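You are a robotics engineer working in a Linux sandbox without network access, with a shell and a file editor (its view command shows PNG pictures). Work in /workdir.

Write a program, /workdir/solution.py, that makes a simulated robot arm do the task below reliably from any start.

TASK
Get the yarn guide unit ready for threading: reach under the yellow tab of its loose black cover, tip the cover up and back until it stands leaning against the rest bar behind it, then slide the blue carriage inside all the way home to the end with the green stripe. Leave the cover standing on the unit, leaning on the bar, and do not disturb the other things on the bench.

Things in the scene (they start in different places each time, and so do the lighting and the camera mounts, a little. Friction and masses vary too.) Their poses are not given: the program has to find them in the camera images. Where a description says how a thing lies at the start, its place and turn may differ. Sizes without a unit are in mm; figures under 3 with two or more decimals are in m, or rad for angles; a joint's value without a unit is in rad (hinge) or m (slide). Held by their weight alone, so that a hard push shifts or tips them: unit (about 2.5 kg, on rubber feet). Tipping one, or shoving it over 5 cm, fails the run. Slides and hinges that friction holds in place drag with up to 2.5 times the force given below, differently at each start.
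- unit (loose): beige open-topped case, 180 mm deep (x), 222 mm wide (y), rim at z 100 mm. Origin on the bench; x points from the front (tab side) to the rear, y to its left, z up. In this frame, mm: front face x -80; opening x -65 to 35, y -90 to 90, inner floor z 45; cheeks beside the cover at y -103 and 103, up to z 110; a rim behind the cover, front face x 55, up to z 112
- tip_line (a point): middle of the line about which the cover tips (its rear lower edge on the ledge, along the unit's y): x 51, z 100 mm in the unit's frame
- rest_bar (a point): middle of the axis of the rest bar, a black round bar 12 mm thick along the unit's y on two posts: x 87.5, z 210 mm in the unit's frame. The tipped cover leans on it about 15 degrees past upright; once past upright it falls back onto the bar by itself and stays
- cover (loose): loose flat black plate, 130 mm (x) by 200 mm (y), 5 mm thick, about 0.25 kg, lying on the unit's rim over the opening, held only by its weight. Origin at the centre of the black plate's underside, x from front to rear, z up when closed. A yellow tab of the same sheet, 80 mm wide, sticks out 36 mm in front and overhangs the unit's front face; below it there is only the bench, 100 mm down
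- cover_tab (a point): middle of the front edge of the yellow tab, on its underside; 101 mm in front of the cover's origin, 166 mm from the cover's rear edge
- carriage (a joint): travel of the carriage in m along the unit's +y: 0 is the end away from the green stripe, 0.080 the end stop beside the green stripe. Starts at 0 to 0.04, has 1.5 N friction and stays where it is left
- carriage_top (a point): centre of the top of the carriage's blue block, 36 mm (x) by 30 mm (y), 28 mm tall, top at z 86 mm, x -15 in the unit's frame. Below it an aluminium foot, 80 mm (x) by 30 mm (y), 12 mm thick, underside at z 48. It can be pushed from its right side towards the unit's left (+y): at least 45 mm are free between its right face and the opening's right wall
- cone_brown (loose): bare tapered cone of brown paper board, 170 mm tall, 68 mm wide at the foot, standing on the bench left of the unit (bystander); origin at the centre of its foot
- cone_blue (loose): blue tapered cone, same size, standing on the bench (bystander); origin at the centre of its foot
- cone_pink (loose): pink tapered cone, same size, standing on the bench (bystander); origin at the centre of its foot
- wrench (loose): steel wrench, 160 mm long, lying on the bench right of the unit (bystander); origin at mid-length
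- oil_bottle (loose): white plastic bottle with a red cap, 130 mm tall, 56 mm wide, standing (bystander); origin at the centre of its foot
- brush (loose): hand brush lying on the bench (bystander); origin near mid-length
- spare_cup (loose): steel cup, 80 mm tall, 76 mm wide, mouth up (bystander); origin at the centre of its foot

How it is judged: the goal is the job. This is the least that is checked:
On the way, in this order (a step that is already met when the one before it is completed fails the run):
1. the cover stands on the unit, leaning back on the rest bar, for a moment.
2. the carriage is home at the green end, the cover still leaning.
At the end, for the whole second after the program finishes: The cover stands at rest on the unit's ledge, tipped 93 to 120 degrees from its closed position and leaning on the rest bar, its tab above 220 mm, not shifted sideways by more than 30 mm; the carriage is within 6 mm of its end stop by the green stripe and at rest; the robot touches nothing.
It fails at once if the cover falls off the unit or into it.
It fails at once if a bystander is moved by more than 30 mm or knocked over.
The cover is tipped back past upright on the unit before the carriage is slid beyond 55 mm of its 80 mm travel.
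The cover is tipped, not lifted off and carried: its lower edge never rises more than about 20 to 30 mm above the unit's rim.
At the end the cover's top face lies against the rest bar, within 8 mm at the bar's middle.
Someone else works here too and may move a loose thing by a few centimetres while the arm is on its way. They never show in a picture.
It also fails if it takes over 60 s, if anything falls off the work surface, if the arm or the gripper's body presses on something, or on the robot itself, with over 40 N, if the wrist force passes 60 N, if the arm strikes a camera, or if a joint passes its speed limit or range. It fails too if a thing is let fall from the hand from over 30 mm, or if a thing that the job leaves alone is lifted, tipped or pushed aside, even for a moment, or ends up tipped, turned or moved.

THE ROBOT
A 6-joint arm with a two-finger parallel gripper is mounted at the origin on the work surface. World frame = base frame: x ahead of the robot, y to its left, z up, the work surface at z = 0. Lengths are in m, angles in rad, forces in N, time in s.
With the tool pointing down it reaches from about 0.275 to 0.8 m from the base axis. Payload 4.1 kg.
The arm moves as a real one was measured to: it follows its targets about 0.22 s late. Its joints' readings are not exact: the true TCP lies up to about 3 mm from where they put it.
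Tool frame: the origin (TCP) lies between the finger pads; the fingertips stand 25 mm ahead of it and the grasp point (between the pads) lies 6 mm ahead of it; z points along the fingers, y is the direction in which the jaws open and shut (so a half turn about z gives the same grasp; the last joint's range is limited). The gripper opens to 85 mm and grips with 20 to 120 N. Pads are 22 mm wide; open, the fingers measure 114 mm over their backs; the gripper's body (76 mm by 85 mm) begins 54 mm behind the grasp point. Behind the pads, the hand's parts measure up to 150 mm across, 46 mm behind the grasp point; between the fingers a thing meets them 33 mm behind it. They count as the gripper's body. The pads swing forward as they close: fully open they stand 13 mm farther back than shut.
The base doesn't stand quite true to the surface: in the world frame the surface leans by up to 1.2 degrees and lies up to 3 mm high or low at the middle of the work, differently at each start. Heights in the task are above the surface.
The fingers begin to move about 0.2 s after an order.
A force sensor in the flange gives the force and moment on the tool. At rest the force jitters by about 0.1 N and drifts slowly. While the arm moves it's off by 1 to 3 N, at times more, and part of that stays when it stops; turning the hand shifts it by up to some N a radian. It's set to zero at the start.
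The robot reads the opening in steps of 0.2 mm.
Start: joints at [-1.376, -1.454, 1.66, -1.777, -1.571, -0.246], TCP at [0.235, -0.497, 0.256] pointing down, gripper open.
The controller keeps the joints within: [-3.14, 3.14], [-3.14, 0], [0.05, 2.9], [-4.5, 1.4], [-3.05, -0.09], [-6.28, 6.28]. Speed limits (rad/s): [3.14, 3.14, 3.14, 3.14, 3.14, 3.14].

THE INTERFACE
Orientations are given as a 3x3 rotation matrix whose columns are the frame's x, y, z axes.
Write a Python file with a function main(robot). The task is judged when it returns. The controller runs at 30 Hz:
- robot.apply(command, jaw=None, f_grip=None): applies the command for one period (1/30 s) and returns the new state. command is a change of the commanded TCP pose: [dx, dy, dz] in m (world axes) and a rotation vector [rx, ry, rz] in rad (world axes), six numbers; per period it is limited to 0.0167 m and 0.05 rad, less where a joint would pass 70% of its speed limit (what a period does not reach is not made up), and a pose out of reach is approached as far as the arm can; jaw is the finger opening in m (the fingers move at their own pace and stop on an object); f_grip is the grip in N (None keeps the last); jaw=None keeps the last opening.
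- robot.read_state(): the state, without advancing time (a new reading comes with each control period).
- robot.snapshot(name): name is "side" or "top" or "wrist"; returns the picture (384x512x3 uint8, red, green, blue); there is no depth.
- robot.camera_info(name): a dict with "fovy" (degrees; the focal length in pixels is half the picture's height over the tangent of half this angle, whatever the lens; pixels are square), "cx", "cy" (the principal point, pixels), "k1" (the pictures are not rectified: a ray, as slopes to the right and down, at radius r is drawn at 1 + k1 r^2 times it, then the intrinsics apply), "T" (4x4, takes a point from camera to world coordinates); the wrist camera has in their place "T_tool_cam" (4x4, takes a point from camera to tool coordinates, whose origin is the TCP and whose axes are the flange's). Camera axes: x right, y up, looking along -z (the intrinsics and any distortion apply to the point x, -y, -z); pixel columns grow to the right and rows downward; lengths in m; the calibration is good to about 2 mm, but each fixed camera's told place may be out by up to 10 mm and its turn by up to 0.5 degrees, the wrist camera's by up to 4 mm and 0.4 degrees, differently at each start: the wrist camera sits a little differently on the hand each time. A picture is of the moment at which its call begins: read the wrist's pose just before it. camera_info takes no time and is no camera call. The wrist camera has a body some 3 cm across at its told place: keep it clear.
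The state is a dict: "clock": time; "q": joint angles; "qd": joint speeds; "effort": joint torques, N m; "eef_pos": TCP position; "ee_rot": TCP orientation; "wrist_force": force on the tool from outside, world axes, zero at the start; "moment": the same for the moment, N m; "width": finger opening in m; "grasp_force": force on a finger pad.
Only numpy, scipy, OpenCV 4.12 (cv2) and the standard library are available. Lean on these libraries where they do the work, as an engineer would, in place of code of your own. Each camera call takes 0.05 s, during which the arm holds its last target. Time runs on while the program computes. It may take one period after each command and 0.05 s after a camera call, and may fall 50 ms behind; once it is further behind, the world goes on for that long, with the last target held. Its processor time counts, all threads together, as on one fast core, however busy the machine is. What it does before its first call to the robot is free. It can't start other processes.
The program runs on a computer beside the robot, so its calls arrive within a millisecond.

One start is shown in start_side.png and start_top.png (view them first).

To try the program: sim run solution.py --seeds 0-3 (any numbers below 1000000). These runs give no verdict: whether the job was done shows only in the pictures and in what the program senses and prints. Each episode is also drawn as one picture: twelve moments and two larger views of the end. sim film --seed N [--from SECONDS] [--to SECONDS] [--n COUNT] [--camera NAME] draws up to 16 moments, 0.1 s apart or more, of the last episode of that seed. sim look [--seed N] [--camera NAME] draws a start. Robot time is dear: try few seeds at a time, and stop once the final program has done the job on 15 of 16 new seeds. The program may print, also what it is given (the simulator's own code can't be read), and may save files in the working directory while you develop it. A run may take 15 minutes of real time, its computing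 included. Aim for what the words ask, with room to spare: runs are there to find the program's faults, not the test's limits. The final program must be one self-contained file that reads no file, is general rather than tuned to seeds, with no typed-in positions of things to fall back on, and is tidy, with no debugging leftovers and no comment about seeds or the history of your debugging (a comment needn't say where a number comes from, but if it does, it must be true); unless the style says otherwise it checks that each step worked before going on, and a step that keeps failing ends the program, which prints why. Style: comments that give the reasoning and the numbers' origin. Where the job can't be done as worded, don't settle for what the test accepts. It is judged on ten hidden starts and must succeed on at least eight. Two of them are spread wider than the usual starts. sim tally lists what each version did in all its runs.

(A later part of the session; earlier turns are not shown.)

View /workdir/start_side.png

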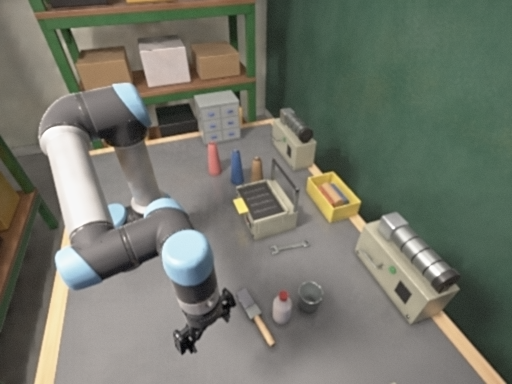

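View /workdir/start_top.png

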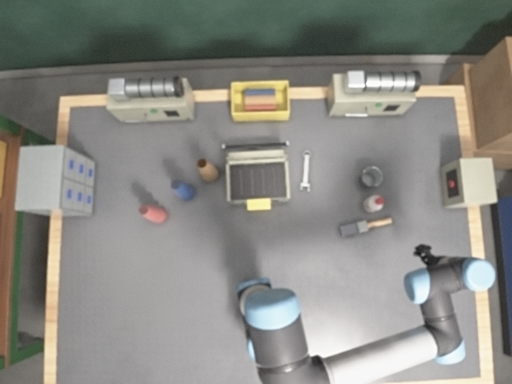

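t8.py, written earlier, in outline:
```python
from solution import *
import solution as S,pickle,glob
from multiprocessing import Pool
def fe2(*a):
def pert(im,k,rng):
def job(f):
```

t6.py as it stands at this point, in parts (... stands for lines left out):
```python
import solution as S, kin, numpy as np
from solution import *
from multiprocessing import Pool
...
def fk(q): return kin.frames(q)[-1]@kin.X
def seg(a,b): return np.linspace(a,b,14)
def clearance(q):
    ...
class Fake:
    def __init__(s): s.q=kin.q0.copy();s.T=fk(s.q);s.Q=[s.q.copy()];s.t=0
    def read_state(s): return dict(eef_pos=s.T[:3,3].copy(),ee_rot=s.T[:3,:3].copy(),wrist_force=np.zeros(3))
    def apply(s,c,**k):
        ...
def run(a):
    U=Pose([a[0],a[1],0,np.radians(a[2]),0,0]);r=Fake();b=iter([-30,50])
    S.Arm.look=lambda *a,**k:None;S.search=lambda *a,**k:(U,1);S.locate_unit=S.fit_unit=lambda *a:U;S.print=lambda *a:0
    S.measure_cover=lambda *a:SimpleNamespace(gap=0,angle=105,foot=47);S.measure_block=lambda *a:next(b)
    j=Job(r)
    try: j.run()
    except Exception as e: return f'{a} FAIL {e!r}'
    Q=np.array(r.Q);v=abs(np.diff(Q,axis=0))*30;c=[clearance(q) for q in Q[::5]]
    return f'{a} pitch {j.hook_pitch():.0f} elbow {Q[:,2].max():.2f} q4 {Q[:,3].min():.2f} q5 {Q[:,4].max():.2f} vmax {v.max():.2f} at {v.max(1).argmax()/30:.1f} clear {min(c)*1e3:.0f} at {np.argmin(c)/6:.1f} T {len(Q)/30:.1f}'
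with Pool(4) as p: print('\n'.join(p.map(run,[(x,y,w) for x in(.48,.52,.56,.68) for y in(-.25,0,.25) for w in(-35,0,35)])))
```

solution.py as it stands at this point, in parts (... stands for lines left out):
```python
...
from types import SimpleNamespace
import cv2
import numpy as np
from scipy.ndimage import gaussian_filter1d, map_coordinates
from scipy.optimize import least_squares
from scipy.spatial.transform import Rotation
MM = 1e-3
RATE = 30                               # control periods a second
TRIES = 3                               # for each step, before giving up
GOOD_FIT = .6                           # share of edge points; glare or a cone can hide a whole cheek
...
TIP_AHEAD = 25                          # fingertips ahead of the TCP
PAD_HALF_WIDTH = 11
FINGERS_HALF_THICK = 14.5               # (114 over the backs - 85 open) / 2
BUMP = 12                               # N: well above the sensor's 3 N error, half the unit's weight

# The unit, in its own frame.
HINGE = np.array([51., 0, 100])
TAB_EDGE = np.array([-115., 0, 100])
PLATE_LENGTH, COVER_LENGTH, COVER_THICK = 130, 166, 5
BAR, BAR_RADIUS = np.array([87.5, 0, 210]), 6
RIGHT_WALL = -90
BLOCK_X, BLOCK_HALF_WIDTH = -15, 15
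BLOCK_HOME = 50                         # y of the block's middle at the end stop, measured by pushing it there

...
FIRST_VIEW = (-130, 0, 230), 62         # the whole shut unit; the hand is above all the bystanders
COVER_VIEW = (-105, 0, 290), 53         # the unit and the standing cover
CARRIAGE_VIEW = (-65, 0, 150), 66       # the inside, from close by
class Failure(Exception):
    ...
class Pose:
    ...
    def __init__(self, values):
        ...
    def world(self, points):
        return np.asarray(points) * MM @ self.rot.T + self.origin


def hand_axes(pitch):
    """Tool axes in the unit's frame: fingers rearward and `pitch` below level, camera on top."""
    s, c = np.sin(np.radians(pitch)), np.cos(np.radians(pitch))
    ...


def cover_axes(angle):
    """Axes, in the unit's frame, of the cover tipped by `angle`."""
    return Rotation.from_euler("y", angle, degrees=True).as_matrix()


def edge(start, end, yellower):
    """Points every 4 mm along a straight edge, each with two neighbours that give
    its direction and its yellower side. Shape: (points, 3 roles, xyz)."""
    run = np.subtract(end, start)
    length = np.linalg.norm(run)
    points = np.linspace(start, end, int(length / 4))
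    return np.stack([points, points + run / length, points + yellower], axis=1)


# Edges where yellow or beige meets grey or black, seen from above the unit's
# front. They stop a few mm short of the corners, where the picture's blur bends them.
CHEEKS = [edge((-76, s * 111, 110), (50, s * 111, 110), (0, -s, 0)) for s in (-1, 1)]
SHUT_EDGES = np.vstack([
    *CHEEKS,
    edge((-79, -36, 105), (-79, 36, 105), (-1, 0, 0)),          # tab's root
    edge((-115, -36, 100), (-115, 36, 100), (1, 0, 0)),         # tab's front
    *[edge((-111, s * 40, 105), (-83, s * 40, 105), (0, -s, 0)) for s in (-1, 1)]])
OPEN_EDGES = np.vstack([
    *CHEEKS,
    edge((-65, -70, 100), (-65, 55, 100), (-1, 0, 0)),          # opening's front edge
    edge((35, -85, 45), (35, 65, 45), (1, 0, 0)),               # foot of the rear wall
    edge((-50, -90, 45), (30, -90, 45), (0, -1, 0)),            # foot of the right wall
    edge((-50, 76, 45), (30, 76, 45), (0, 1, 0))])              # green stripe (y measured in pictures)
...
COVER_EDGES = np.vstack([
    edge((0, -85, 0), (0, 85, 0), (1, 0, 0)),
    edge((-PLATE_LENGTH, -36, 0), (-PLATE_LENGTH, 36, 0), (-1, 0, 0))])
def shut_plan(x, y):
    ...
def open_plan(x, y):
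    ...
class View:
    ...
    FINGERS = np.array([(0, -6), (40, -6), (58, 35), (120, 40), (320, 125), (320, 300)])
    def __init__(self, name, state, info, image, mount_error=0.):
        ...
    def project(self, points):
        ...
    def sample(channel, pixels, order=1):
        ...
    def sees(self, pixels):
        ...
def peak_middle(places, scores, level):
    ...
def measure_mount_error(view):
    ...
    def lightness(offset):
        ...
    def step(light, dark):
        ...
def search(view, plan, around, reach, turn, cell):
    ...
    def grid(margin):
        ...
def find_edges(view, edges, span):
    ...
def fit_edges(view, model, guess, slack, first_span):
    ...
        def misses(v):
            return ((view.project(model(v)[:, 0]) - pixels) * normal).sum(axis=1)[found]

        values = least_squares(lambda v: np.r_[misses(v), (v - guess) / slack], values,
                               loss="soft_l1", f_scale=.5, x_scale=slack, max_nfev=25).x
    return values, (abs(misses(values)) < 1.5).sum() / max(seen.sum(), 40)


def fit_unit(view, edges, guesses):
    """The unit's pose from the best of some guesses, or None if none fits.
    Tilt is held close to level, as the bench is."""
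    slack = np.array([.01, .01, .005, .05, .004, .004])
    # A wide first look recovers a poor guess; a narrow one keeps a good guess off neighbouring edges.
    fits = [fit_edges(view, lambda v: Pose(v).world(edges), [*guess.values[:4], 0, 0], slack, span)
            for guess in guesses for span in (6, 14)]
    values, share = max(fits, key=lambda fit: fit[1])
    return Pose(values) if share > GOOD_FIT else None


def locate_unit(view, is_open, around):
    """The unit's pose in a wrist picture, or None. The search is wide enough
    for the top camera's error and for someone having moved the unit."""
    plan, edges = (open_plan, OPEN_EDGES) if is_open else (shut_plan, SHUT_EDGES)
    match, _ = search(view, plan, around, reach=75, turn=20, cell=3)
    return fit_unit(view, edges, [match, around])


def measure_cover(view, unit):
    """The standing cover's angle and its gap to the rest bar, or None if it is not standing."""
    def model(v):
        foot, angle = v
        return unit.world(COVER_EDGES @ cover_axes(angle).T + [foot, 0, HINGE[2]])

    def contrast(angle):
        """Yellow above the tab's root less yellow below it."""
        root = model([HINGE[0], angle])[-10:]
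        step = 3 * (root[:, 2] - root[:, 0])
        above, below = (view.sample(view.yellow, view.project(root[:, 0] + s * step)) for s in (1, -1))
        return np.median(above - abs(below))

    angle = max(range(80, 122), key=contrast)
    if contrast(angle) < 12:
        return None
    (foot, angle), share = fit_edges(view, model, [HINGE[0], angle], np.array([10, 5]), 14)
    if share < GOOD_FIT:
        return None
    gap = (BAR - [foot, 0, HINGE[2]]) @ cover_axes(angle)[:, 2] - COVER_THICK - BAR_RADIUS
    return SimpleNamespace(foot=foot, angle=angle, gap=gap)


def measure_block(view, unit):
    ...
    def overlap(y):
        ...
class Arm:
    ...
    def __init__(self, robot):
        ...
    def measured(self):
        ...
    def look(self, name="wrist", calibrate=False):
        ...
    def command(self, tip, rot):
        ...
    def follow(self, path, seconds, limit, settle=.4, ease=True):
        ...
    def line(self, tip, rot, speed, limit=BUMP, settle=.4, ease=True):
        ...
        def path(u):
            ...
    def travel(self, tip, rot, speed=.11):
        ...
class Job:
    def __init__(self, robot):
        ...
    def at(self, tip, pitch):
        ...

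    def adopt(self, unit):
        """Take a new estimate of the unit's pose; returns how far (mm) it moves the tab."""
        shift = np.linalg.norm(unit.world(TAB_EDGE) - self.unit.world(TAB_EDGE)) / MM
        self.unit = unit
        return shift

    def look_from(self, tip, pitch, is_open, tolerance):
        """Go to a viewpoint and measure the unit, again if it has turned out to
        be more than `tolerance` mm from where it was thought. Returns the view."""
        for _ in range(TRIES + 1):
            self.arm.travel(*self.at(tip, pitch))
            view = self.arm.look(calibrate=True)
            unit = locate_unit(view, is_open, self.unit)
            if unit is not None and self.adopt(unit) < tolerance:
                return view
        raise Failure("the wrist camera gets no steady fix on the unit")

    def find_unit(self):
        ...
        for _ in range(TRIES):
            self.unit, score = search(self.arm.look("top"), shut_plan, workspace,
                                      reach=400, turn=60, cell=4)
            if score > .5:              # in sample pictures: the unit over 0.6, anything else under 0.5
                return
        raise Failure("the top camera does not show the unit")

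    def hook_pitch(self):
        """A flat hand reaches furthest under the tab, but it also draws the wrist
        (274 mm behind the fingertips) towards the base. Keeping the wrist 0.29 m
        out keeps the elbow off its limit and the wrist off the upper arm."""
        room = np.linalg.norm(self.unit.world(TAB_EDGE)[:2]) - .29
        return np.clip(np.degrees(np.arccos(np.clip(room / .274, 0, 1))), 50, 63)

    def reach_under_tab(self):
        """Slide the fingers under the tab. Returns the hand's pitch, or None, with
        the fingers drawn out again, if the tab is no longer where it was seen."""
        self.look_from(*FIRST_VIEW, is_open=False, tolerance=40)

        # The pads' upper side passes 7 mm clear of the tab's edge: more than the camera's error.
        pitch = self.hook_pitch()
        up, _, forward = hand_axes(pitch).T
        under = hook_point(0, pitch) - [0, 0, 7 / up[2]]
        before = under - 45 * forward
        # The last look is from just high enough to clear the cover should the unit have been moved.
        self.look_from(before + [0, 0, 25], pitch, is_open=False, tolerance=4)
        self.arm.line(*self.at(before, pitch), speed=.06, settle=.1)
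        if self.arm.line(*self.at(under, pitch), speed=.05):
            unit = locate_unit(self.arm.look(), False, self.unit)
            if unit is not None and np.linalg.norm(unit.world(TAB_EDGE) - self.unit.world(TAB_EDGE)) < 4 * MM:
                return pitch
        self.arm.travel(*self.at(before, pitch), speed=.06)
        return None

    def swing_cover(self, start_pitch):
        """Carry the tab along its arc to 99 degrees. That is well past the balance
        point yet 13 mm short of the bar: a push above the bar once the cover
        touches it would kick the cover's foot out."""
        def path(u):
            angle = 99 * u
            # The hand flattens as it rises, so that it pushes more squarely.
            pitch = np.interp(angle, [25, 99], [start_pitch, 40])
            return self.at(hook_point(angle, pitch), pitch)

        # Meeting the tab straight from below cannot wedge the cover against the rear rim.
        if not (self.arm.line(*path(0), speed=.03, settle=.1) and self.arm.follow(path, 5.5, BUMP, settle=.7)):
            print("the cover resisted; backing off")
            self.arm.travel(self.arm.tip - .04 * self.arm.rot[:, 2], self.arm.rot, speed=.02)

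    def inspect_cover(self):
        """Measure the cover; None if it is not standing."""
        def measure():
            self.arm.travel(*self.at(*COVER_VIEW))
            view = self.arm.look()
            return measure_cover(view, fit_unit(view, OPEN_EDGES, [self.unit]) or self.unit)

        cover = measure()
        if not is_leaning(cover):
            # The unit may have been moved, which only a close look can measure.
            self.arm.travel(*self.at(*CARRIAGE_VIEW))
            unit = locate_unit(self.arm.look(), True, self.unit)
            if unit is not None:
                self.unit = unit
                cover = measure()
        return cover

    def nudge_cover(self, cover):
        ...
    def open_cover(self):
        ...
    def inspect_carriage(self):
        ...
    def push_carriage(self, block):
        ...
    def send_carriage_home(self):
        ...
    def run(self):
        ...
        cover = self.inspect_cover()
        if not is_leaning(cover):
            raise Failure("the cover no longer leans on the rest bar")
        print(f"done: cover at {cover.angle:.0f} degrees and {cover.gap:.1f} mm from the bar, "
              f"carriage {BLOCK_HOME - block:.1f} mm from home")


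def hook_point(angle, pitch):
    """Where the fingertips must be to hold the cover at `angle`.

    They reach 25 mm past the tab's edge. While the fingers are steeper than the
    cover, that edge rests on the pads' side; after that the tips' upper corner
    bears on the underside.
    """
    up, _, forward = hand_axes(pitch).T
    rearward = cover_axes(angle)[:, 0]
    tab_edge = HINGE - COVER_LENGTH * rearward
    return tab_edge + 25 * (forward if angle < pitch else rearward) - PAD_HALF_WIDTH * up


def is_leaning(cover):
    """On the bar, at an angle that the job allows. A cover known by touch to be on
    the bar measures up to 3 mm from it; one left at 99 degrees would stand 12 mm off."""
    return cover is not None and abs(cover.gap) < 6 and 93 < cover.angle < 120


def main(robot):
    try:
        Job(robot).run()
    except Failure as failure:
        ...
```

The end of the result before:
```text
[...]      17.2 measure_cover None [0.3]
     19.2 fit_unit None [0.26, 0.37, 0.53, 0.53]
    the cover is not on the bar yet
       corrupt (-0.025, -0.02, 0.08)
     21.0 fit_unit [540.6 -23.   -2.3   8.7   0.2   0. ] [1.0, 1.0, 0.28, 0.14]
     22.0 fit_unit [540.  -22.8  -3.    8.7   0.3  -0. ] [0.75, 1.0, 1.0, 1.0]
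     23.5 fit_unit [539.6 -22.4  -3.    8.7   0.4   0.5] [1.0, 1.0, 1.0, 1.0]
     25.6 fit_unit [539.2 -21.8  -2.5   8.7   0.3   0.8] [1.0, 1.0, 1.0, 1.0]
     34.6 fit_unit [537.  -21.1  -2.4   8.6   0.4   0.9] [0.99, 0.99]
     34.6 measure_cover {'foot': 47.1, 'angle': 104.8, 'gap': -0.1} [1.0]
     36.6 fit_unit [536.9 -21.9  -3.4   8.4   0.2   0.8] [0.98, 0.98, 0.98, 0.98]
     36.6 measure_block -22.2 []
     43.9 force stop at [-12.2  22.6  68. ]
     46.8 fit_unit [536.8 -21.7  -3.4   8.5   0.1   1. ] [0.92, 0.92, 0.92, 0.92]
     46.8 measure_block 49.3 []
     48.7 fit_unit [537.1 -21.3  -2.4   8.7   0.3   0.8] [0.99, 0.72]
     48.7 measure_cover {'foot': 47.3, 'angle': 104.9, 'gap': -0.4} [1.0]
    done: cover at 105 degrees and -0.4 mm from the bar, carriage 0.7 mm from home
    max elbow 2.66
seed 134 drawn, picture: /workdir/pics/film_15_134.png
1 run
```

```bash
cd /workdir; cat > t10.py <<'E'
from solution import *
import pickle,glob,sys
np.set_printoptions(precision=1,suppress=True,linewidth=200)
fs=sorted(glob.glob('data/r_*'))
def trace(f,ui,t0,t1,n=4):
    P,S,U=pickle.load(open(f,'rb'));u=Pose(U[ui]);F0=None
    for s in S[::n]:
        if t0<s['clock']<t1:
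            F0=s['wrist_force'] if F0 is None else F0
            print(round(s['clock'],2),(s['eef_pos']+.025*s['ee_rot'][:,2]-u.origin)@u.rot*1e3,(s['wrist_force']-F0)@u.rot, round(np.degrees(np.arcsin(-s['ee_rot'][2,2]))))
if __name__=='__main__':
  trace(fs[-1],3,10.9,13.4,3);print();trace(fs[-1],7,25.7,29.5)
  ims=[]
  for f,i,j in((fs[-2],3,7),(fs[-2],7,7),(fs[-1],4,4),(fs[-1],10,8)):
    P,St,U=pickle.load(open(f,'rb'));W=[p for p in P if p[0]=='wrist']
    v=View(*W[i]);E=SHUT_EDGES;I=W[i][3]
    px,n,found,seen=find_edges(v,Pose(U[j]).world(E),14)
    im=cv2.resize(I,None,fx=1.6,fy=1.6,interpolation=cv2.INTER_CUBIC)
    for p,q,a in zip(v.project(Pose(U[j]).world(E[:,0])),px,found):
        if a: cv2.circle(im,tuple(np.int32((q*1.6+.3).round())),2,(0,255,0) if np.linalg.norm(p-q)<4 else (255,0,0),-1)
    ims.append(im[:520])
  cv2.imwrite('m.png',np.vstack([np.hstack(ims[:2]),np.hstack(ims[2:])])[...,::-1])
E
python3 t10.py
```

View /workdir/m.png

```text
10.92 [-112.2    0.    58.7] [0. 0. 0.] 61
11.02 [-112.2    0.    58.9] [ 0.2 -0.1 -0.3] 61
11.12 [-112.2    0.    60.3] [-0.1 -0.6 -0.8] 61
11.22 [-112.2    0.    63. ] [-0.5 -0.4 -0.5] 61
11.32 [-112.2   -0.    66.5] [ 0.2 -1.2 -0.5] 61
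11.42 [-112.3    0.    69.4] [-0.4 -0.2 -1.9] 61
11.52 [-112.3    0.    71.3] [ 0.3 -0.6 -2. ] 61
11.62 [-112.3    0.    72.2] [-0.2 -0.3 -2.1] 61
11.72 [-112.3    0.1   72.8] [ 0.1 -0.4 -1.7] 61
11.82 [-112.3    0.    73.6] [-0.2 -0.5 -2.3] 61
11.92 [-112.3    0.1   74.8] [-0.5 -0.7 -2.7] 61
12.02 [-112.3    0.1   76.5] [-0.5 -0.7 -1.6] 61
12.12 [-112.3    0.1   78.6] [-1.2 -0.2 -2.3] 61
12.22 [-112.2    0.1   81.1] [-1.8 -0.7 -2.5] 61
12.32 [-112.     0.    84.1] [-2.9 -1.3 -2.5] 61
12.42 [-111.8   -0.    87.5] [-3.6 -1.1 -2.7] 61
12.52 [-111.4   -0.    91.3] [-5.7 -1.5 -2.2] 61
12.62 [-110.9   -0.    95.5] [-7.3 -1.  -1.7] 61
12.72 [-110.2   -0.1  100. ] [-9.1 -1.3 -0.7] 61
12.82 [-109.4   -0.1  104.8] [-11.7  -0.8  -0. ] 61
12.92 [-108.2   -0.1  109.9] [-11.   -0.8   0.9] 61
13.02 [-108.1   -0.2  110.4] [-7.8 -0.8 -0. ] 61
13.12 [-108.8   -0.1  108.4] [-4.4 -1.4 -1.1] 61
13.22 [-109.2   -0.1  107.7] [-0.9 -1.  -1.2] 61
13.32 [-109.8   -0.   107.9] [-0.2 -0.4 -1.8] 61

25.81 [-111.9    0.    59.3] [0. 0. 0.] 60
25.94 [-111.9    0.    61.7] [ 0.5  0.1 -0.5] 60
26.07 [-111.8   -0.    66.2] [ 0.7  0.9 -1.2] 60
26.21 [-111.9    0.    70. ] [-0.2  0.1 -2.4] 60
26.34 [-111.9    0.    71.9] [-0.6  0.  -2.4] 60
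26.48 [-111.9    0.    72.8] [-0.4 -0.  -2.6] 60
26.61 [-111.9    0.    74. ] [-0.3 -0.4 -2.4] 60
26.74 [-111.9    0.1   75.9] [-0.7  0.  -2.4] 60
26.88 [-111.8    0.    78.7] [-0.1  0.7 -2.7] 60
27.01 [-111.6    0.    82.2] [-0.2  0.5 -2.6] 60
27.14 [-111.3    0.    86.5] [-0.5  0.4 -3.1] 60
27.27 [-110.8    0.    91.6] [-0.8  0.3 -2.4] 60
27.41 [-110.    -0.    97.3] [-0.7  0.9 -2.8] 60
27.54 [-108.9   -0.   103.6] [-0.3  0.7 -2.6] 60
27.68 [-107.4   -0.   110.4] [-1.5  0.5 -2.4] 60
27.81 [-105.5   -0.   117.7] [-0.9  0.3 -2.5] 60
27.94 [-103.1   -0.   125.3] [-1.4  0.4 -2.2] 60
28.07 [-100.2   -0.1  133.3] [-1.  -0.  -2.5] 60
28.21 [-96.6  -0.1 141.5] [-0.3  0.5 -2.9] 60
28.34 [-92.2  -0.  149.8] [ 0.7  0.6 -1.7] 59
28.48 [-87.2  -0.  158.2] [ 0.5  0.2 -1.5] 58
28.61 [-81.5  -0.  166.4] [-0.  -0.  -1.3] 57
28.74 [-75.2  -0.  174.5] [ 0.2  1.1 -2. ] 57
28.88 [-68.3  -0.  182.5] [ 0.6  0.8 -2.3] 56
29.01 [-60.8  -0.  190.1] [ 0.4  0.2 -2.2] 55
29.14 [-52.9  -0.  197.2] [-0.  -0.  -2.4] 54
29.27 [-45.   -0.  203.6] [-0.2  0.7 -2.5] 53
29.41 [-37.4  -0.  208.9] [-0.1 -0.5 -2.8] 52
```

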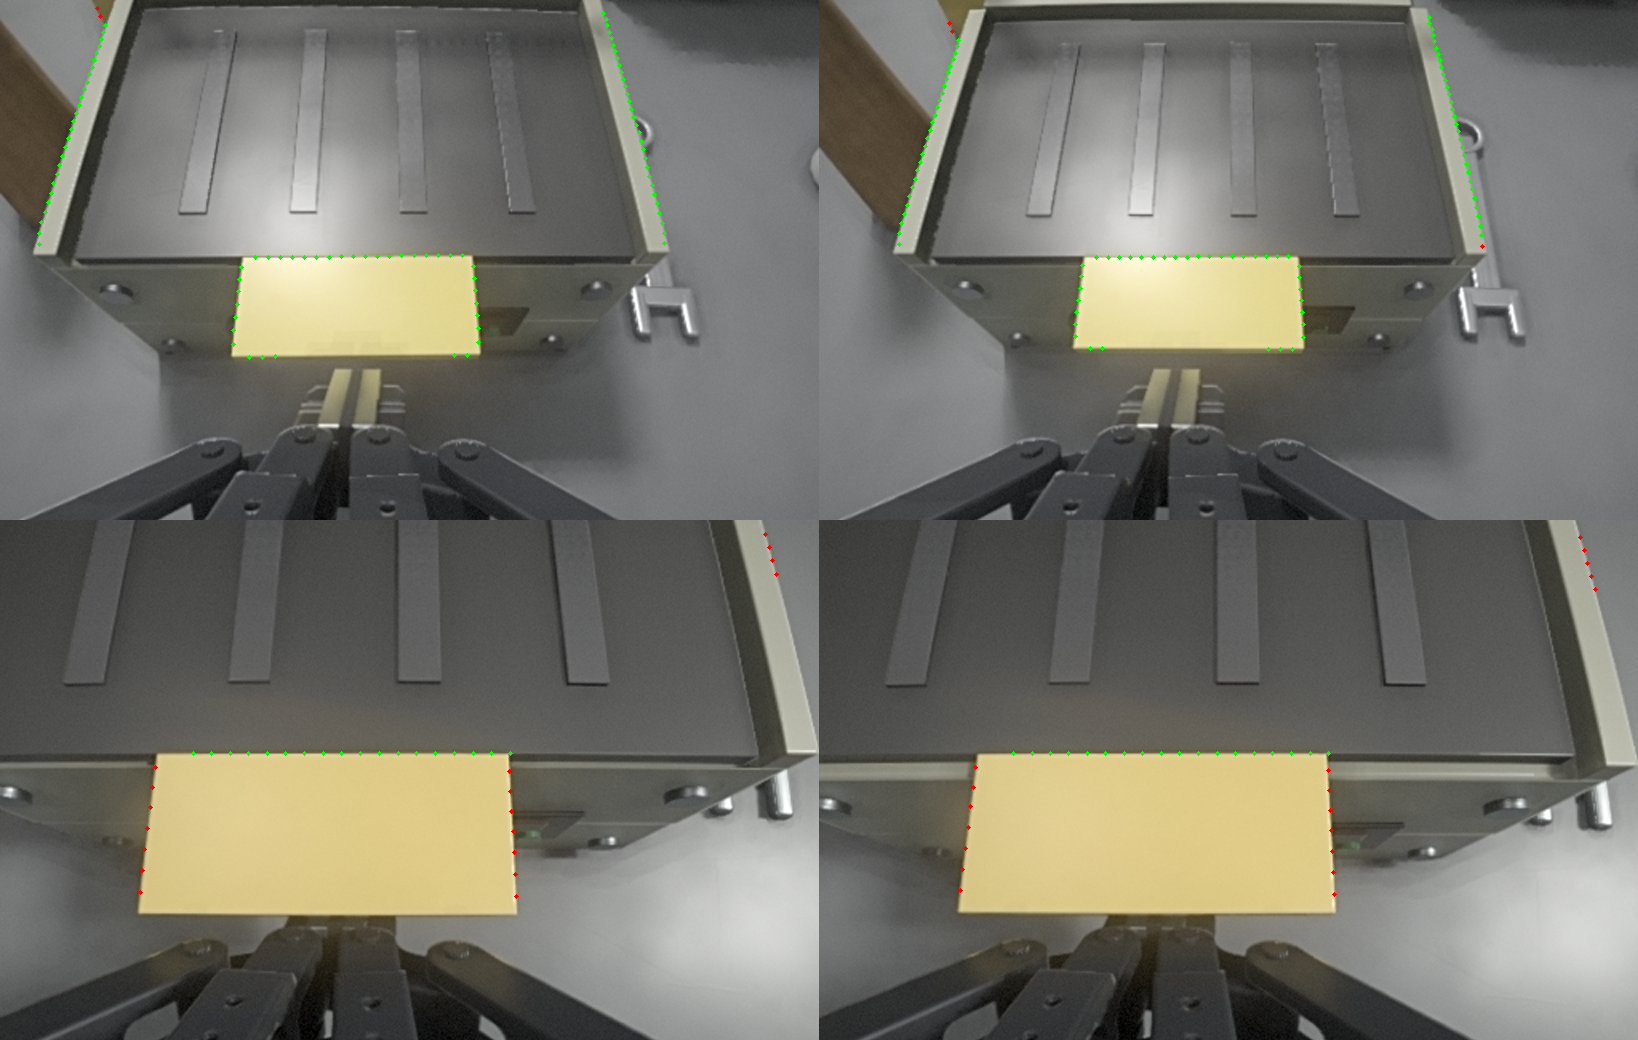

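```bash
cd /workdir; python3 - <<'E'
s=open('solution.py').read()
def rep(a,b):
    global s
    assert s.count(a)==1,a
    s=s.replace(a,b)
a=s.index("def fit_unit");b=s.index("def measure_cover")
s=s[:a]+'''def fit_unit(view, edges, near, rough=()):
    """The unit's pose, or None: the best fit from a `near` guess and any `rough` ones.
    The edges are sought narrowly round the first, to keep off their neighbours,
    and widely round the others. Tilt is held close to level, as the bench is."""
    slack = np.array([.01, .01, .005, .05, .004, .004])
    fits = [fit_edges(view, lambda v: Pose(v).world(edges), [*guess.values[:4], 0, 0], slack, span)
            for guess, span in [(near, 6)] + [(guess, 14) for guess in rough]]
    values, share = max(fits, key=lambda fit: fit[1])
    return Pose(values) if share > GOOD_FIT else None


def locate_unit(view, is_open, around):
    """The unit's pose in a wrist picture, or None. The search is wide enough
    for the top camera's error and for someone having moved the unit."""
    plan, edges = (open_plan, OPEN_EDGES) if is_open else (shut_plan, SHUT_EDGES)
    match, _ = search(view, plan, around, reach=75, turn=20, cell=3)
    # A shadow beside a cheek can pull the match sideways by a cheek's width.
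    rough = [Pose([*match.world([0, y, 0]), match.yaw, 0, 0]) for y in (0, -8, 8)]
    return fit_unit(view, edges, around, rough)


'''+s[b:]
rep("OPEN_EDGES, [self.unit])","OPEN_EDGES, self.unit)")
rep('''TAB_EDGE = np''','''REAR_RIM = 55                           # x of its front face, 4 mm behind the shut cover
TAB_EDGE = np''')
a=s.index("    def hook_pitch");b=s.index("    def inspect_cover")
s=s[:a]+'''    def hook_pitch(self):
        """A flat hand reaches furthest under the tab and wedges it least, but it also
        draws the wrist (274 mm behind the fingertips) towards the base. Keeping the
        wrist 0.27 m out keeps the elbow off its limit and the wrist off the upper arm."""
        room = np.linalg.norm(self.unit.world(TAB_EDGE)[:2]) - .27
        return np.clip(np.degrees(np.arccos(np.clip(room / .274, 0, 1))), 48, 62)

    def reach_under_tab(self):
        """Slide the fingers under the tab. Returns the hand's pitch, or None, with
        the fingers drawn out again, if the tab is no longer where it was seen."""
        self.look_from(*FIRST_VIEW, is_open=False, tolerance=40)

        # The pads' upper side passes 7 mm clear of the tab's edge: more than the camera's error.
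        pitch = self.hook_pitch()
        up, _, forward = hand_axes(pitch).T
        under = hook_point(0, pitch) - [REAR_RIM - HINGE[0] + 7 / up[0], 0, 0]
        before = under - 35 * forward
        # The last look is from just high enough to clear the cover should the unit have been moved.
        self.look_from(before + [0, 0, 25], pitch, is_open=False, tolerance=4)
        self.arm.line(*self.at(before, pitch), speed=.06, settle=.1)
        if self.arm.line(*self.at(under, pitch), speed=.05):
            unit = locate_unit(self.arm.look(), False, self.unit)
            if unit is not None and unit.tab_distance(self.unit) < 4:
                return pitch
        self.arm.travel(*self.at(before, pitch), speed=.06)
        return None

    def swing_cover(self, start_pitch):
        """Seat the cover against the rear rim and carry the tab along its arc to 99
        degrees. That is well past the balance point yet some 12 mm short of the bar:
        a push above the bar once the cover touches it would kick the cover's foot out."""
        seat, rot = self.at(hook_point(0, start_pitch), start_pitch)
        offset = np.zeros(3)
        if not self.arm.line(seat, rot, speed=.012, limit=4, ease=False):
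            # The rim was felt early: shift the whole arc, and by 1 mm more to ease the pressure.
            short = np.linalg.norm(self.arm.tip - seat) / MM
            offset[0] = -min(short + 1, 8)
            self.arm.line(*self.at(hook_point(0, start_pitch) + offset, start_pitch), speed=.012, settle=.2)

        def arc(angle):
            # The hand flattens as it rises, so that it pushes more squarely.
            pitch = np.interp(angle, [15, 99], [start_pitch, 40])
            return self.at(hook_point(angle, pitch) + offset, pitch)

        if not self.arm.follow(lambda u: arc(99 * u), 5.5, BUMP, settle=.7):
            print("the cover resists; letting it down again")
            reached = min(range(100), key=lambda angle: np.linalg.norm(arc(angle)[0] - self.arm.tip))
            self.arm.follow(lambda u: arc(reached * (1 - u)), 1 + reached / 30, 2 * BUMP)
            for step in (-8 * self.unit.rot[:, 0], -40 * rot[:, 2]):
                self.arm.travel(self.arm.tip + step * MM, rot, speed=.04)

'''+s[b:]
a=s.index("def hook_point");b=s.index("def is_leaning")
s=s[:a]+s[b:]
rep('''def edge(start''','''def hook_point(angle, pitch):
    """Where the fingertips must be to hold the cover at `angle`, seated against the rear rim.

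    While the fingers are steeper than the cover, the tab's edge rests on the
    pads' side; after that the tips' upper corner bears on the underside.
    """
    up, _, forward = hand_axes(pitch).T
    rearward, _, normal = cover_axes(angle).T
    # The rim stops the cover's upper rear edge, so its lower one creeps forward as it tips.
    foot = np.array([REAR_RIM - COVER_THICK * normal[0], 0, HINGE[2]])
    # At first friction locks the tab on the steep pads, and any excess would wedge the
    # cover against the rim. So the fingers give up some of their reach past the tab's edge.
    reach = np.interp(angle, [0, 20], [29, 23])
    tab_edge = foot - COVER_LENGTH * rearward
    return tab_edge + reach * (forward if angle < pitch else rearward) - PAD_HALF_WIDTH * up


def edge(start''')
a=s.index("    def adopt");b=s.index("    def look_from")
s=s[:a]+s[b:]
rep('''            if unit is not None and self.adopt(unit) < tolerance:
                return view
''','''            if unit is not None:
                shift, self.unit = unit.tab_distance(self.unit), unit
                if shift < tolerance:
                    return view
''')
rep('''self.rot.T + self.origin
''','''self.rot.T + self.origin

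    def tab_distance(self, other):
        """How far apart (mm) two estimates put the tab."""
        return np.linalg.norm(self.world(TAB_EDGE) - other.world(TAB_EDGE)) / MM
''')
open('solution.py','w').write(s)
E
cat > t11.py <<'E'
from t8 import *
def job2(f):
    P,St,U=pickle.load(open(f,'rb'));W=[p for p in P if p[0]=='wrist'];rng=np.random.default_rng(1);out=[]
    shut=Pose(U[0])
    for i,w in enumerate(W):
        v=View(*w);u=None
        for o in (False,True):
            sh.clear();Q=locate_unit(v,o,shut)
            if Q and (u is None or max(sh)>best): u,op,best=Q,o,max(sh)
        if u is None: out.append('none');continue
        r=[]
        for k in range(5):
            v=View(*w[:3],pert(w[3],k,rng));sh.clear()
            Q=locate_unit(v,op,Pose(u.values+np.r_[rng.uniform(-.045,.045,2),0,rng.uniform(-.2,.2),0,0]))
            r.append((99 if Q is None else Q.tab_distance(u),max(sh)))
        r=np.array(r);out.append(f"{'o' if op else 's'}{u.origin[2]*1e3:.0f}:{r[:,0].max():.1f}/{r[:,1].min():.2f}")
    return ' '.join(out)
with Pool(4) as p: print('\n'.join(p.map(job2,sorted(glob.glob('data/r_*')))))
E
OMP_NUM_THREADS=1 python3 t11.py
sed -i 's/for x in(.48,.52,.56,.68) for y in(-.25,0,.25) for w in(-35,0,35)/for x in(.48,.51,.54,.58) for y,w in((0,0),(0,15),(0,-20),(.15,15),(-.15,-15))/' t6.py; OMP_NUM_THREADS=1 python3 t6.py
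```

```text
s2:0.6/0.98 s2:0.6/0.98 s1:0.3/0.89 s2:0.3/0.97 s2:99.0/0.17 s2:33.4/0.87 s2:99.0/0.38 s2:36.5/0.98
s2:0.6/0.98 s2:0.4/0.90 s2:0.3/0.97 s2:37.5/0.96 s2:99.0/0.17 s2:39.5/1.00
s2:0.9/0.91 s2:0.6/0.90 s2:0.4/0.94 s3:36.0/0.98 s1:33.1/0.80 s1:33.5/0.82 o2:2.9/0.99
s-0:1.3/1.00 s-0:1.0/0.84 s0:0.4/0.89 s0:33.8/0.98 s-1:99.0/0.31 s-1:32.7/0.81 s0:99.0/0.18
s4:0.4/1.00 s5:0.4/0.93 s5:0.2/0.84 s5:12.2/0.96 s5:99.0/0.14 s5:34.8/0.90 s5:99.0/0.20
s4:0.5/0.89 s4:0.5/0.91 s4:0.1/0.98 s4:34.7/0.89 o4:0.8/0.95 s4:32.6/0.81 s4:99.0/0.22
s-0:0.6/1.00 s-1:0.4/0.91 s-0:0.3/0.97 s-24:28.1/0.94 s-0:33.9/0.88 s-0:34.5/0.90 s-0:99.0/0.35
s2:0.2/0.97 s1:0.2/0.98 s1:13.1/0.83 s1:0.7/0.88 s-1:1.0/0.80 s1:0.2/0.98 s1:0.2/1.00 s1:0.9/0.89 s1:0.6/0.83 s1:99.0/0.11 o1:0.3/0.92 s1:99.0/0.07 s1:99.0/0.18
s-2:0.1/0.99 s-3:0.3/1.00 s-4:0.2/0.99 s-3:0.4/1.00 s-2:0.0/0.98 s-2:9.3/0.97 s-3:2.7/0.92 s-2:0.3/0.99 s-3:0.3/1.00 s-3:0.4/0.99 s-2:0.1/1.00 o-2:0.4/0.98 o-3:0.3/0.96 o-3:0.2/0.89 o-2:0.6/0.96
(0.48, 0, 0) pitch 62 elbow 2.79 q4 -3.09 q5 -1.18 vmax 0.94 at 15.2 clear 27 at 6.5 T 31.0
(0.48, 0, 15) pitch 62 elbow 2.73 q4 -2.93 q5 -0.97 vmax 1.05 at 15.1 clear 49 at 6.5 T 30.9
(0.48, 0, -20) pitch 62 elbow 2.73 q4 -3.14 q5 -1.43 vmax 0.95 at 2.0 clear 54 at 6.7 T 31.2
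(0.48, 0.15, 15) pitch 62 elbow 2.74 q4 -3.12 q5 -1.27 vmax 0.88 at 2.2 clear 49 at 7.0 T 31.5
(0.48, -0.15, -15) pitch 62 elbow 2.74 q4 -3.09 q5 -1.17 vmax 0.88 at 14.7 clear 50 at 6.0 T 30.4
(0.51, 0, 0) pitch 62 elbow 2.72 q4 -3.11 q5 -1.23 vmax 0.83 at 15.3 clear 56 at 6.3 T 31.0
(0.51, 0, 15) pitch 62 elbow 2.68 q4 -2.97 q5 -1.01 vmax 0.93 at 15.1 clear 73 at 6.3 T 30.9
(0.51, 0, -20) pitch 61 elbow 2.67 q4 -3.15 q5 -1.44 vmax 0.90 at 2.0 clear 78 at 6.7 T 31.3
(0.51, 0.15, 15) pitch 58 elbow 2.73 q4 -3.12 q5 -1.29 vmax 0.83 at 2.2 clear 53 at 6.3 T 31.6
(0.51, -0.15, -15) pitch 58 elbow 2.73 q4 -3.11 q5 -1.23 vmax 0.78 at 14.8 clear 54 at 5.3 T 30.6
(0.54, 0, 0) pitch 56 elbow 2.74 q4 -3.18 q5 -1.26 vmax 0.80 at 4.4 clear 49 at 5.7 T 31.2
(0.54, 0, 15) pitch 54 elbow 2.70 q4 -2.99 q5 -1.03 vmax 0.83 at 15.3 clear 66 at 5.8 T 31.0
(0.54, 0, -20) pitch 53 elbow 2.68 q4 -3.35 q5 -1.45 vmax 1.02 at 4.6 clear 75 at 5.8 T 31.4
(0.54, 0.15, 15) pitch 50 elbow 2.77 q4 -3.41 q5 -1.23 vmax 1.09 at 4.9 clear 40 at 6.2 T 31.7
(0.54, -0.15, -15) pitch 50 elbow 2.77 q4 -3.40 q5 -1.21 vmax 1.07 at 3.9 clear 40 at 5.2 T 30.7
(0.58, 0, 0) pitch 48 elbow 2.75 q4 -3.50 q5 -1.22 vmax 1.23 at 4.5 clear 51 at 5.8 T 31.4
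(0.58, 0, 15) pitch 48 elbow 2.69 q4 -3.22 q5 -0.95 vmax 0.93 at 4.3 clear 72 at 5.7 T 31.1
(0.58, 0, -20) pitch 48 elbow 2.64 q4 -3.53 q5 -1.47 vmax 1.30 at 4.6 clear 93 at 6.0 T 31.5
(0.58, 0.15, 15) pitch 48 elbow 2.70 q4 -3.49 q5 -1.23 vmax 1.23 at 5.0 clear 71 at 6.3 T 31.8
(0.58, -0.15, -15) pitch 48 elbow 2.69 q4 -3.50 q5 -1.26 vmax 1.24 at 3.9 clear 72 at 5.2 T 30.8
```

```bash
cd /workdir; cat > t11.py <<'E'
from t8 import *
def job2(f):
    P,St,U=pickle.load(open(f,'rb'));W=[p for p in P if p[0]=='wrist'];rng=np.random.default_rng(1);out=[]
    shut=Pose(U[0])
    for i,w in enumerate(W):
        v=View(*w);s=[search(v,p,shut,75,20,3)[1] for p in(shut_plan,open_plan)];op=s[1]>s[0]
        u=locate_unit(v,op,shut)
        if u is None: out.append(f'none{s}');continue
        r=[]
        for k in range(5):
            v=View(*w[:3],pert(w[3],k,rng));sh.clear()
            Q=locate_unit(v,op,Pose(u.values+np.r_[rng.uniform(-.045,.045,2),0,rng.uniform(-.2,.2),0,0]))
            r.append((99 if Q is None else Q.tab_distance(u),max(sh)))
            if r[-1][0]>5: print(f,i,k,sh,Q and (Q.values-u.values)*[1e3,1e3,1e3,57,57,57])
        r=np.array(r);out.append(f"[{s[0]*100:.0f} {s[1]*100:.0f} {r[:,0].max():.1f}/{r[:,1].min():.2f}]")
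    return ' '.join(out)
with Pool(4) as p: print('\n'.join(p.map(job2,sorted(glob.glob('data/r_*')))))
E
OMP_NUM_THREADS=1 python3 t11.py
```

```text
data/r_1799219812480.pkl 6 2 [np.float64(0.13043478260869565), np.float64(0.7313432835820896), np.float64(0.7185185185185186), np.float64(0.7238805970149254)] [ -1.2 -15.9  13.   -0.1  -0.3 -11.7]
data/r_1799219747481.pkl 6 2 [np.float64(0.09615384615384616), np.float64(0.6666666666666666), np.float64(0.7841726618705036), np.float64(0.7407407407407407)] [-10.2  -3.8  18.7   0.7   2.6   0.4]
data/r_1799220442808.pkl 2 0 [np.float64(0.4), np.float64(0.8076923076923077), np.float64(0.8504672897196262), np.float64(0.7884615384615384)] [  3.7 -10.6 -11.5  -1.3   0.6  -2.2]
data/r_1799220442808.pkl 2 1 [np.float64(0.09183673469387756), np.float64(0.7980769230769231), np.float64(0.8504672897196262), np.float64(0.7884615384615384)] [  4.4 -11.  -11.6  -1.3   0.3  -2.2]
data/r_1799220560011.pkl 5 0 [np.float64(0.2714285714285714), np.float64(0.967741935483871), np.float64(0.967741935483871), np.float64(0.9838709677419355)] [ 8.   1.3 -0.1 -0.   0.1  0. ]
data/r_1799220560011.pkl 5 1 [np.float64(0.41935483870967744), np.float64(0.9838709677419355), np.float64(0.967741935483871), np.float64(0.9838709677419355)] [ 6.5  1.  -0.   0.   0.   0. ]
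data/r_1799220560011.pkl 5 2 [np.float64(0.45161290322580644), np.float64(0.9838709677419355), np.float64(0.9838709677419355), np.float64(0.967741935483871)] [ 6.5  1.  -0.1 -0.1  0.   0. ]
data/r_1799220560011.pkl 5 3 [np.float64(0.3333333333333333), np.float64(0.9838709677419355), np.float64(0.9838709677419355), np.float64(0.9838709677419355)] [ 6.5  1.  -0.1 -0.1  0.   0. ]
data/r_1799220560011.pkl 5 4 [np.float64(0.9361702127659575), np.float64(0.967741935483871), np.float64(0.967741935483871), np.float64(0.967741935483871)] [ 9.1  1.4 -0.1 -0.   0.1  0. ]
[64 24 0.6/0.98] [64 24 0.6/0.98] [63 32 0.3/0.89] [49 18 0.3/0.97] [32 65 0.4/0.99] [29 58 0.1/0.97] [30 56 0.1/0.92] [33 63 0.4/0.99]
[65 24 0.6/0.98] [63 32 0.4/0.90] [49 18 0.3/0.97] [32 65 0.5/0.99] [32 65 0.4/0.98] [33 64 0.2/0.99]
[72 32 0.9/0.91] [65 28 0.6/0.90] [50 18 0.4/0.94] [30 63 3.1/1.00] [29 56 1.6/0.94] [30 55 1.6/0.87] [31 62 2.9/0.99]
[74 24 1.3/1.00] [62 28 1.0/0.84] [48 19 0.4/0.89] [32 62 2.5/0.99] [25 54 1.1/0.95] [25 53 0.9/0.89] [33 61 25.5/0.78]
[54 36 0.4/1.00] [35 25 0.4/0.93] [38 25 0.2/0.84] [22 56 2.1/0.96] [17 55 0.7/0.97] [19 55 0.7/0.91] [23 55 1.8/0.94]
[72 30 0.5/0.89] [62 26 0.5/0.91] [48 18 0.1/0.98] [28 60 1.2/0.98] [26 58 0.8/0.95] [26 57 1.0/0.92] [28 59 1.3/0.96]
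[68 29 0.6/1.00] [60 26 0.4/0.91] [49 18 0.3/0.97] [29 64 0.4/0.96] [26 57 0.1/0.99] [27 57 0.2/0.93] [30 63 12.1/0.73]
[47 19 0.2/0.97] [49 27 0.2/0.98] [36 23 13.1/0.83] [35 28 0.7/0.88] [43 23 1.0/0.80] [42 27 0.2/0.98] [47 26 0.2/1.00] [33 27 0.9/0.89] [40 23 0.6/0.83] [17 51 1.4/0.95] [16 49 0.3/0.92] [17 48 0.3/0.88] [18 50 1.5/0.93]
[65 28 0.1/0.99] [69 27 0.3/1.00] [52 22 0.2/0.99] [53 21 0.4/1.00] [47 17 0.0/0.98] [53 35 9.3/0.97] [48 41 2.7/0.92] [74 25 0.3/0.99] [69 26 0.3/1.00] [54 21 0.4/0.99] [47 17 0.1/1.00] [24 60 0.4/0.98] [21 53 0.3/0.96] [21 53 0.2/0.89] [25 58 0.6/0.96]
```

```bash
cd /workdir; cat > t12.py <<'E'
from t8 import *
P,St,U=pickle.load(open('data/r_1799220442808.pkl','rb'));W=[p for p in P if p[0]=='wrist']
v=View(*W[2]);u=Pose(U[7]);SC=[1e3,1e3,1e3,57,57,57]
for a in (u,Pose(u.values+[-.02,.025,0,-.08,0,0])):
    m,sc=search(v,shut_plan,a,75,20,3);print(sc,(m.values-u.values)*SC)
Q=fit_unit(v,SHUT_EDGES,u);print((Q.values-u.values)*SC,sh)
ims=[]
for pose,span in((Q,14),(m,14)):
    px,n,found,seen=find_edges(v,pose.world(SHUT_EDGES),span)
    im=cv2.resize(W[2][3],None,fx=1.6,fy=1.6,interpolation=cv2.INTER_CUBIC)
    for p,q,a in zip(v.project(pose.world(SHUT_EDGES[:,0])),px,found):
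        cv2.circle(im,tuple(np.int32((p*1.6+.3).round())),1,(0,0,255),-1)
        if a: cv2.circle(im,tuple(np.int32((q*1.6+.3).round())),2,(255,0,0),-1)
    ims.append(im)
cv2.imwrite('m.png',np.hstack(ims)[...,::-1])
E
python3 t12.py
```

View /workdir/m.png

```text
0.35794496536254883 [-4.5 -8.4  0.  -4.   0.9 -1.5]
0.36081597208976746 [-2.1 -4.1  0.  -0.6  0.9 -1.5]
[ 0.5  0.6 -0.2  0.   0.3 -0.1] [np.float64(0.8076923076923077)]
```

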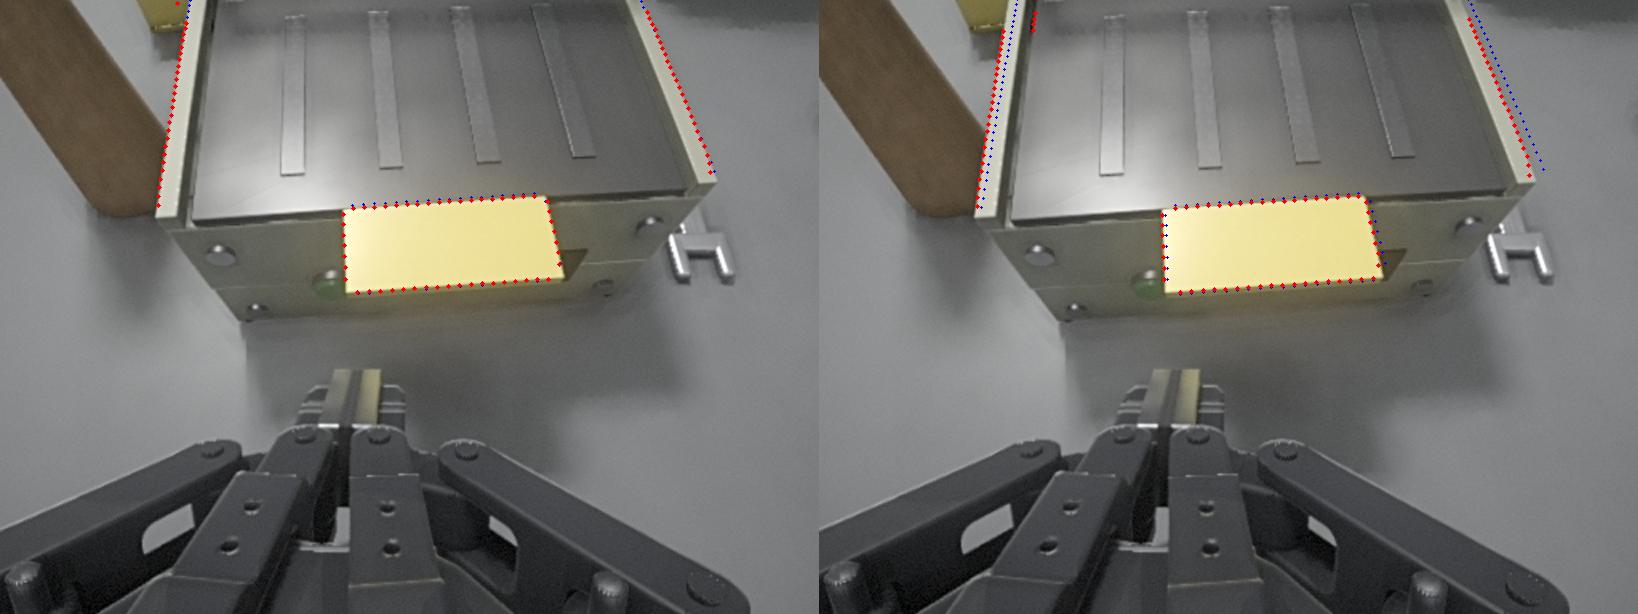

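```bash
cd /workdir; python3 - <<'E'
s=open('solution.py').read()
def rep(a,b):
    global s
    assert s.count(a)==1,a
    s=s.replace(a,b)
rep('''    edge((-115, -36, 100), (-115, 36, 100), (1, 0, 0)),         # tab's front
''','')
rep('''where the picture's blur bends them.
''','''where the picture's blur bends them.
# The tab's front is left out: the light decides whether its upper or lower edge shows.
''')
open('solution.py','w').write(s)
E
OMP_NUM_THREADS=1 python3 t11.py | grep -v "560011.pkl 5"
cat solution.py shim.py > dev.py; sim run dev.py --seeds 134; sim run dev.py --seeds 108;  sim run dev.py --seeds 123
cat > t13.py <<'E'
from t10 import *
for f in fs[-int(sys.argv[1]):]:
    P,S,U=pickle.load(open(f,'rb'));u=Pose(U[2]);t0=P[3][1]['clock']+.5
    T=np.array([s['clock'] for s in S]);F=np.array([s['wrist_force'] for s in S])@u.rot;F=F-F[T<t0][-1]
    print(np.array([F[(T>t0+k*.4)&(T<=t0+k*.4+.4),0].min() for k in range(18)]))
E
python3 t13.py 3
```

```text
data/r_1799219747481.pkl 6 2 [np.float64(0.09615384615384616), np.float64(0.6666666666666666), np.float64(0.7841726618705036), np.float64(0.7407407407407407)] [-10.2  -3.8  18.7   0.7   2.6   0.4]
data/r_1799219812480.pkl 6 2 [np.float64(0.13043478260869565), np.float64(0.7313432835820896), np.float64(0.7185185185185186), np.float64(0.7238805970149254)] [ -1.2 -15.9  13.   -0.1  -0.3 -11.7]
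[64 24 0.6/0.98] [64 24 0.6/0.98] [63 32 0.4/0.89] [49 18 0.3/0.96] [32 65 0.4/0.99] [29 58 0.1/0.97] [30 56 0.1/0.92] [33 63 0.4/0.99]
[65 24 0.6/0.98] [63 32 0.4/0.89] [49 18 0.3/0.96] [32 65 0.5/0.99] [32 65 0.4/0.98] [33 64 0.2/0.99]
[72 32 0.9/0.92] [65 28 0.6/0.90] [50 18 0.3/0.98] [30 63 3.1/1.00] [29 56 1.6/0.94] [30 55 1.6/0.87] [31 62 2.9/0.99]
[74 24 1.5/1.00] [62 28 0.9/0.83] [48 19 0.3/1.00] [32 62 2.5/0.99] [25 54 1.1/0.95] [25 53 0.9/0.89] [33 61 25.5/0.78]
[54 36 0.4/1.00] [35 25 0.4/0.98] [38 25 0.2/0.98] [22 56 2.1/0.96] [17 55 0.7/0.97] [19 55 0.7/0.91] [23 55 1.8/0.94]
[72 30 0.4/0.89] [62 26 0.6/0.90] [48 18 0.1/1.00] [28 60 1.2/0.98] [26 58 0.8/0.95] [26 57 1.0/0.92] [28 59 1.3/0.96]
[68 29 0.6/1.00] [60 26 0.4/0.89] [49 18 0.2/1.00] [29 64 0.4/0.96] [26 57 0.1/0.99] [27 57 0.2/0.93] [30 63 12.1/0.73]
[47 19 0.2/0.97] [49 27 0.2/0.98] [36 23 0.8/0.93] [35 28 0.9/0.95] [43 23 0.2/0.94] [42 27 0.1/0.99] [47 26 0.2/0.99] [33 27 1.1/0.93] [40 23 0.4/0.93] [17 51 1.4/0.95] [16 49 0.3/0.92] [17 48 0.3/0.88] [18 50 1.5/0.93]
[65 28 0.1/0.99] [69 27 0.3/1.00] [52 22 0.2/0.99] [53 21 0.4/0.99] [47 17 0.1/0.98] [53 35 9.3/0.97] [48 41 2.7/0.92] [74 25 0.2/0.99] [69 26 0.3/1.00] [54 21 0.2/0.99] [47 17 0.1/1.00] [24 60 0.4/0.98] [21 53 0.3/0.96] [21 53 0.2/0.89] [25 58 0.6/0.96]
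seed 134: ran (33.02 s, 1.42 s of it while the program computed)
  peaks (forces smoothed over 0.04 s; joint_speed as a share of its limit): {'wrist_N': 10.43, 'joint_speed': 0.26}
  printed:
    top [530.1 -31.1   0.    8.    0.    0. ] 0.73
      4.4 fit_unit [536.3 -22.1  -2.7   8.7   0.4   0. ] [0.71, 1.0, 1.0, 1.0]
      6.0 fit_unit [535.8 -22.9  -2.8   8.7   0.5   0.5] [0.99, 0.99, 0.99, 0.99]
      7.8 fit_unit [535.8 -21.7  -1.7   8.9   0.1   1.1] [1.0, 1.0, 0.33, 1.0]
      8.8 force stop at [-106.1   -0.2   69.2]
     17.7 fit_unit [537.  -21.1  -2.3   8.8   0.1   0.9] [0.96]
     17.7 measure_cover {'foot': 47.1, 'angle': 104.9, 'gap': -0.3} [1.0]
     19.6 fit_unit [536.5 -22.1  -3.3   8.5   0.1   0.7] [0.97, 0.97, 0.45, 0.97]
     19.6 measure_block -22.3 []
     27.0 force stop at [-12.1  22.5  68. ]
     29.9 fit_unit [536.4 -21.9  -3.4   8.5   0.1   0.9] [0.91, 0.91, 0.4, 0.91]
     29.9 measure_block 49.4 []
     31.7 fit_unit [536.8 -21.5  -2.5   8.7   0.3   0.6] [0.99]
     31.7 measure_cover {'foot': 47.3, 'angle': 105.0, 'gap': -0.6} [1.0]
    done: cover at 105 degrees and -0.6 mm from the bar, carriage 0.6 mm from home
    max elbow 2.71
seed 134 drawn, picture: /workdir/pics/film_16_134.png
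1 run
seed 108: ran (32.6 s, 1.43 s of it while the program computed)
  peaks (forces smoothed over 0.04 s; joint_speed as a share of its limit): {'wrist_N': 9.08, 'joint_speed': 0.37}
  printed:
    top [629.1 -73.7   0.   -4.    0.    0. ] 0.65
      4.5 fit_unit [622.4 -68.9   1.   -5.8  -0.1   0.3] [0.79, 0.98, 0.98, 0.98]
      6.1 fit_unit [623.4 -69.    1.   -5.6  -0.7   1.4] [0.94, 0.94, 0.94, 0.94]
      8.0 fit_unit [623.7 -69.2   1.2  -5.6  -0.8   1.5] [0.79, 0.98, 0.52, 0.79]
     17.9 fit_unit [624.9 -68.8   1.4  -6.1  -0.6   0.5] [1.0]
     17.9 measure_cover {'foot': 46.9, 'angle': 104.3, 'gap': 1.1} [1.0]
     19.9 fit_unit [624.1 -69.6   1.5  -6.1  -0.8   0.5] [0.95, 0.95, 0.68, 0.95]
     19.9 measure_block -12.8 []
     26.6 force stop at [-12.1  20.8  68. ]
     29.5 fit_unit [624.  -69.6   1.4  -6.   -0.7   0.4] [0.89, 0.89, 0.48, 0.89]
     29.5 measure_block 49.6 []
     31.2 fit_unit [625.  -69.3   1.1  -6.1  -0.6   0.2] [0.96]
     31.2 measure_cover {'foot': 46.9, 'angle': 104.5, 'gap': 0.8} [1.0]
    done: cover at 104 degrees and 0.8 mm from the bar, carriage 0.4 mm from home
    max elbow 2.63
seed 108 drawn, picture: /workdir/pics/film_17_108.png
1 run
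seed 123: ran (31.27 s, 1.31 s of it while the program computed)
  peaks (forces smoothed over 0.04 s; joint_speed as a share of its limit): {'wrist_N': 7.96, 'joint_speed': 0.24}
  printed:
    top [ 531.1 -204.5    0.   -12.     0.     0. ] 0.73
      3.6 fit_unit [ 516.3 -212.6    2.   -11.4    0.1    0. ] [0.19, 1.0, 1.0, 1.0]
      5.2 fit_unit [ 515.4 -212.3    2.   -11.3    0.3    0.1] [0.98, 0.98, 0.45, 0.97]
      7.1 fit_unit [ 514.4 -211.7    2.2  -11.4    0.5    0.3] [0.98, 0.98, 0.52, 0.98]
     16.9 fit_unit [ 515.7 -211.6    2.   -11.4    0.8    0.5] [1.0]
     16.9 measure_cover {'foot': 47.3, 'angle': 104.4, 'gap': 0.6} [1.0]
     18.9 fit_unit [ 515.5 -212.1    1.9  -11.4    0.7    0.4] [0.99, 0.99, 0.6, 0.99]
     18.9 measure_block 2.6 []
     25.2 force stop at [-12.1  21.6  68. ]
     28.1 fit_unit [ 515.2 -212.2    1.7  -11.4    1.     0.2] [0.92, 0.92, 0.38, 0.92]
     28.1 measure_block 49.9 []
     29.9 fit_unit [ 515.9 -211.8    1.9  -11.3    0.6    0.4] [1.0]
     29.9 measure_cover {'foot': 47.3, 'angle': 104.6, 'gap': 0.1} [1.0]
    done: cover at 105 degrees and 0.1 mm from the bar, carriage 0.1 mm from home
    max elbow 2.73
seed 123 drawn, picture: /workdir/pics/film_18_123.png
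1 run
[ -0.9 -11.1 -10.8   0.1  -0.   -0.8  -0.6  -1.3  -0.8  -1.1  -1.   -1.6  -1.6  -1.2  -0.8  -1.   -0.7  -0.2]
[-0.2 -0.  -0.7 -1.1 -0.2 -0.1 -0.7 -0.   0.3 -1.2 -1.4 -0.8 -0.7 -1.1 -0.3 -0.1 -0.2 -0.2]
[-0.4 -1.3 -1.2 -1.4 -0.8 -0.6 -0.7 -0.8 -0.6 -0.8 -0.8 -1.4 -1.1 -1.3 -0.9 -1.  -0.6 -0.6]
```

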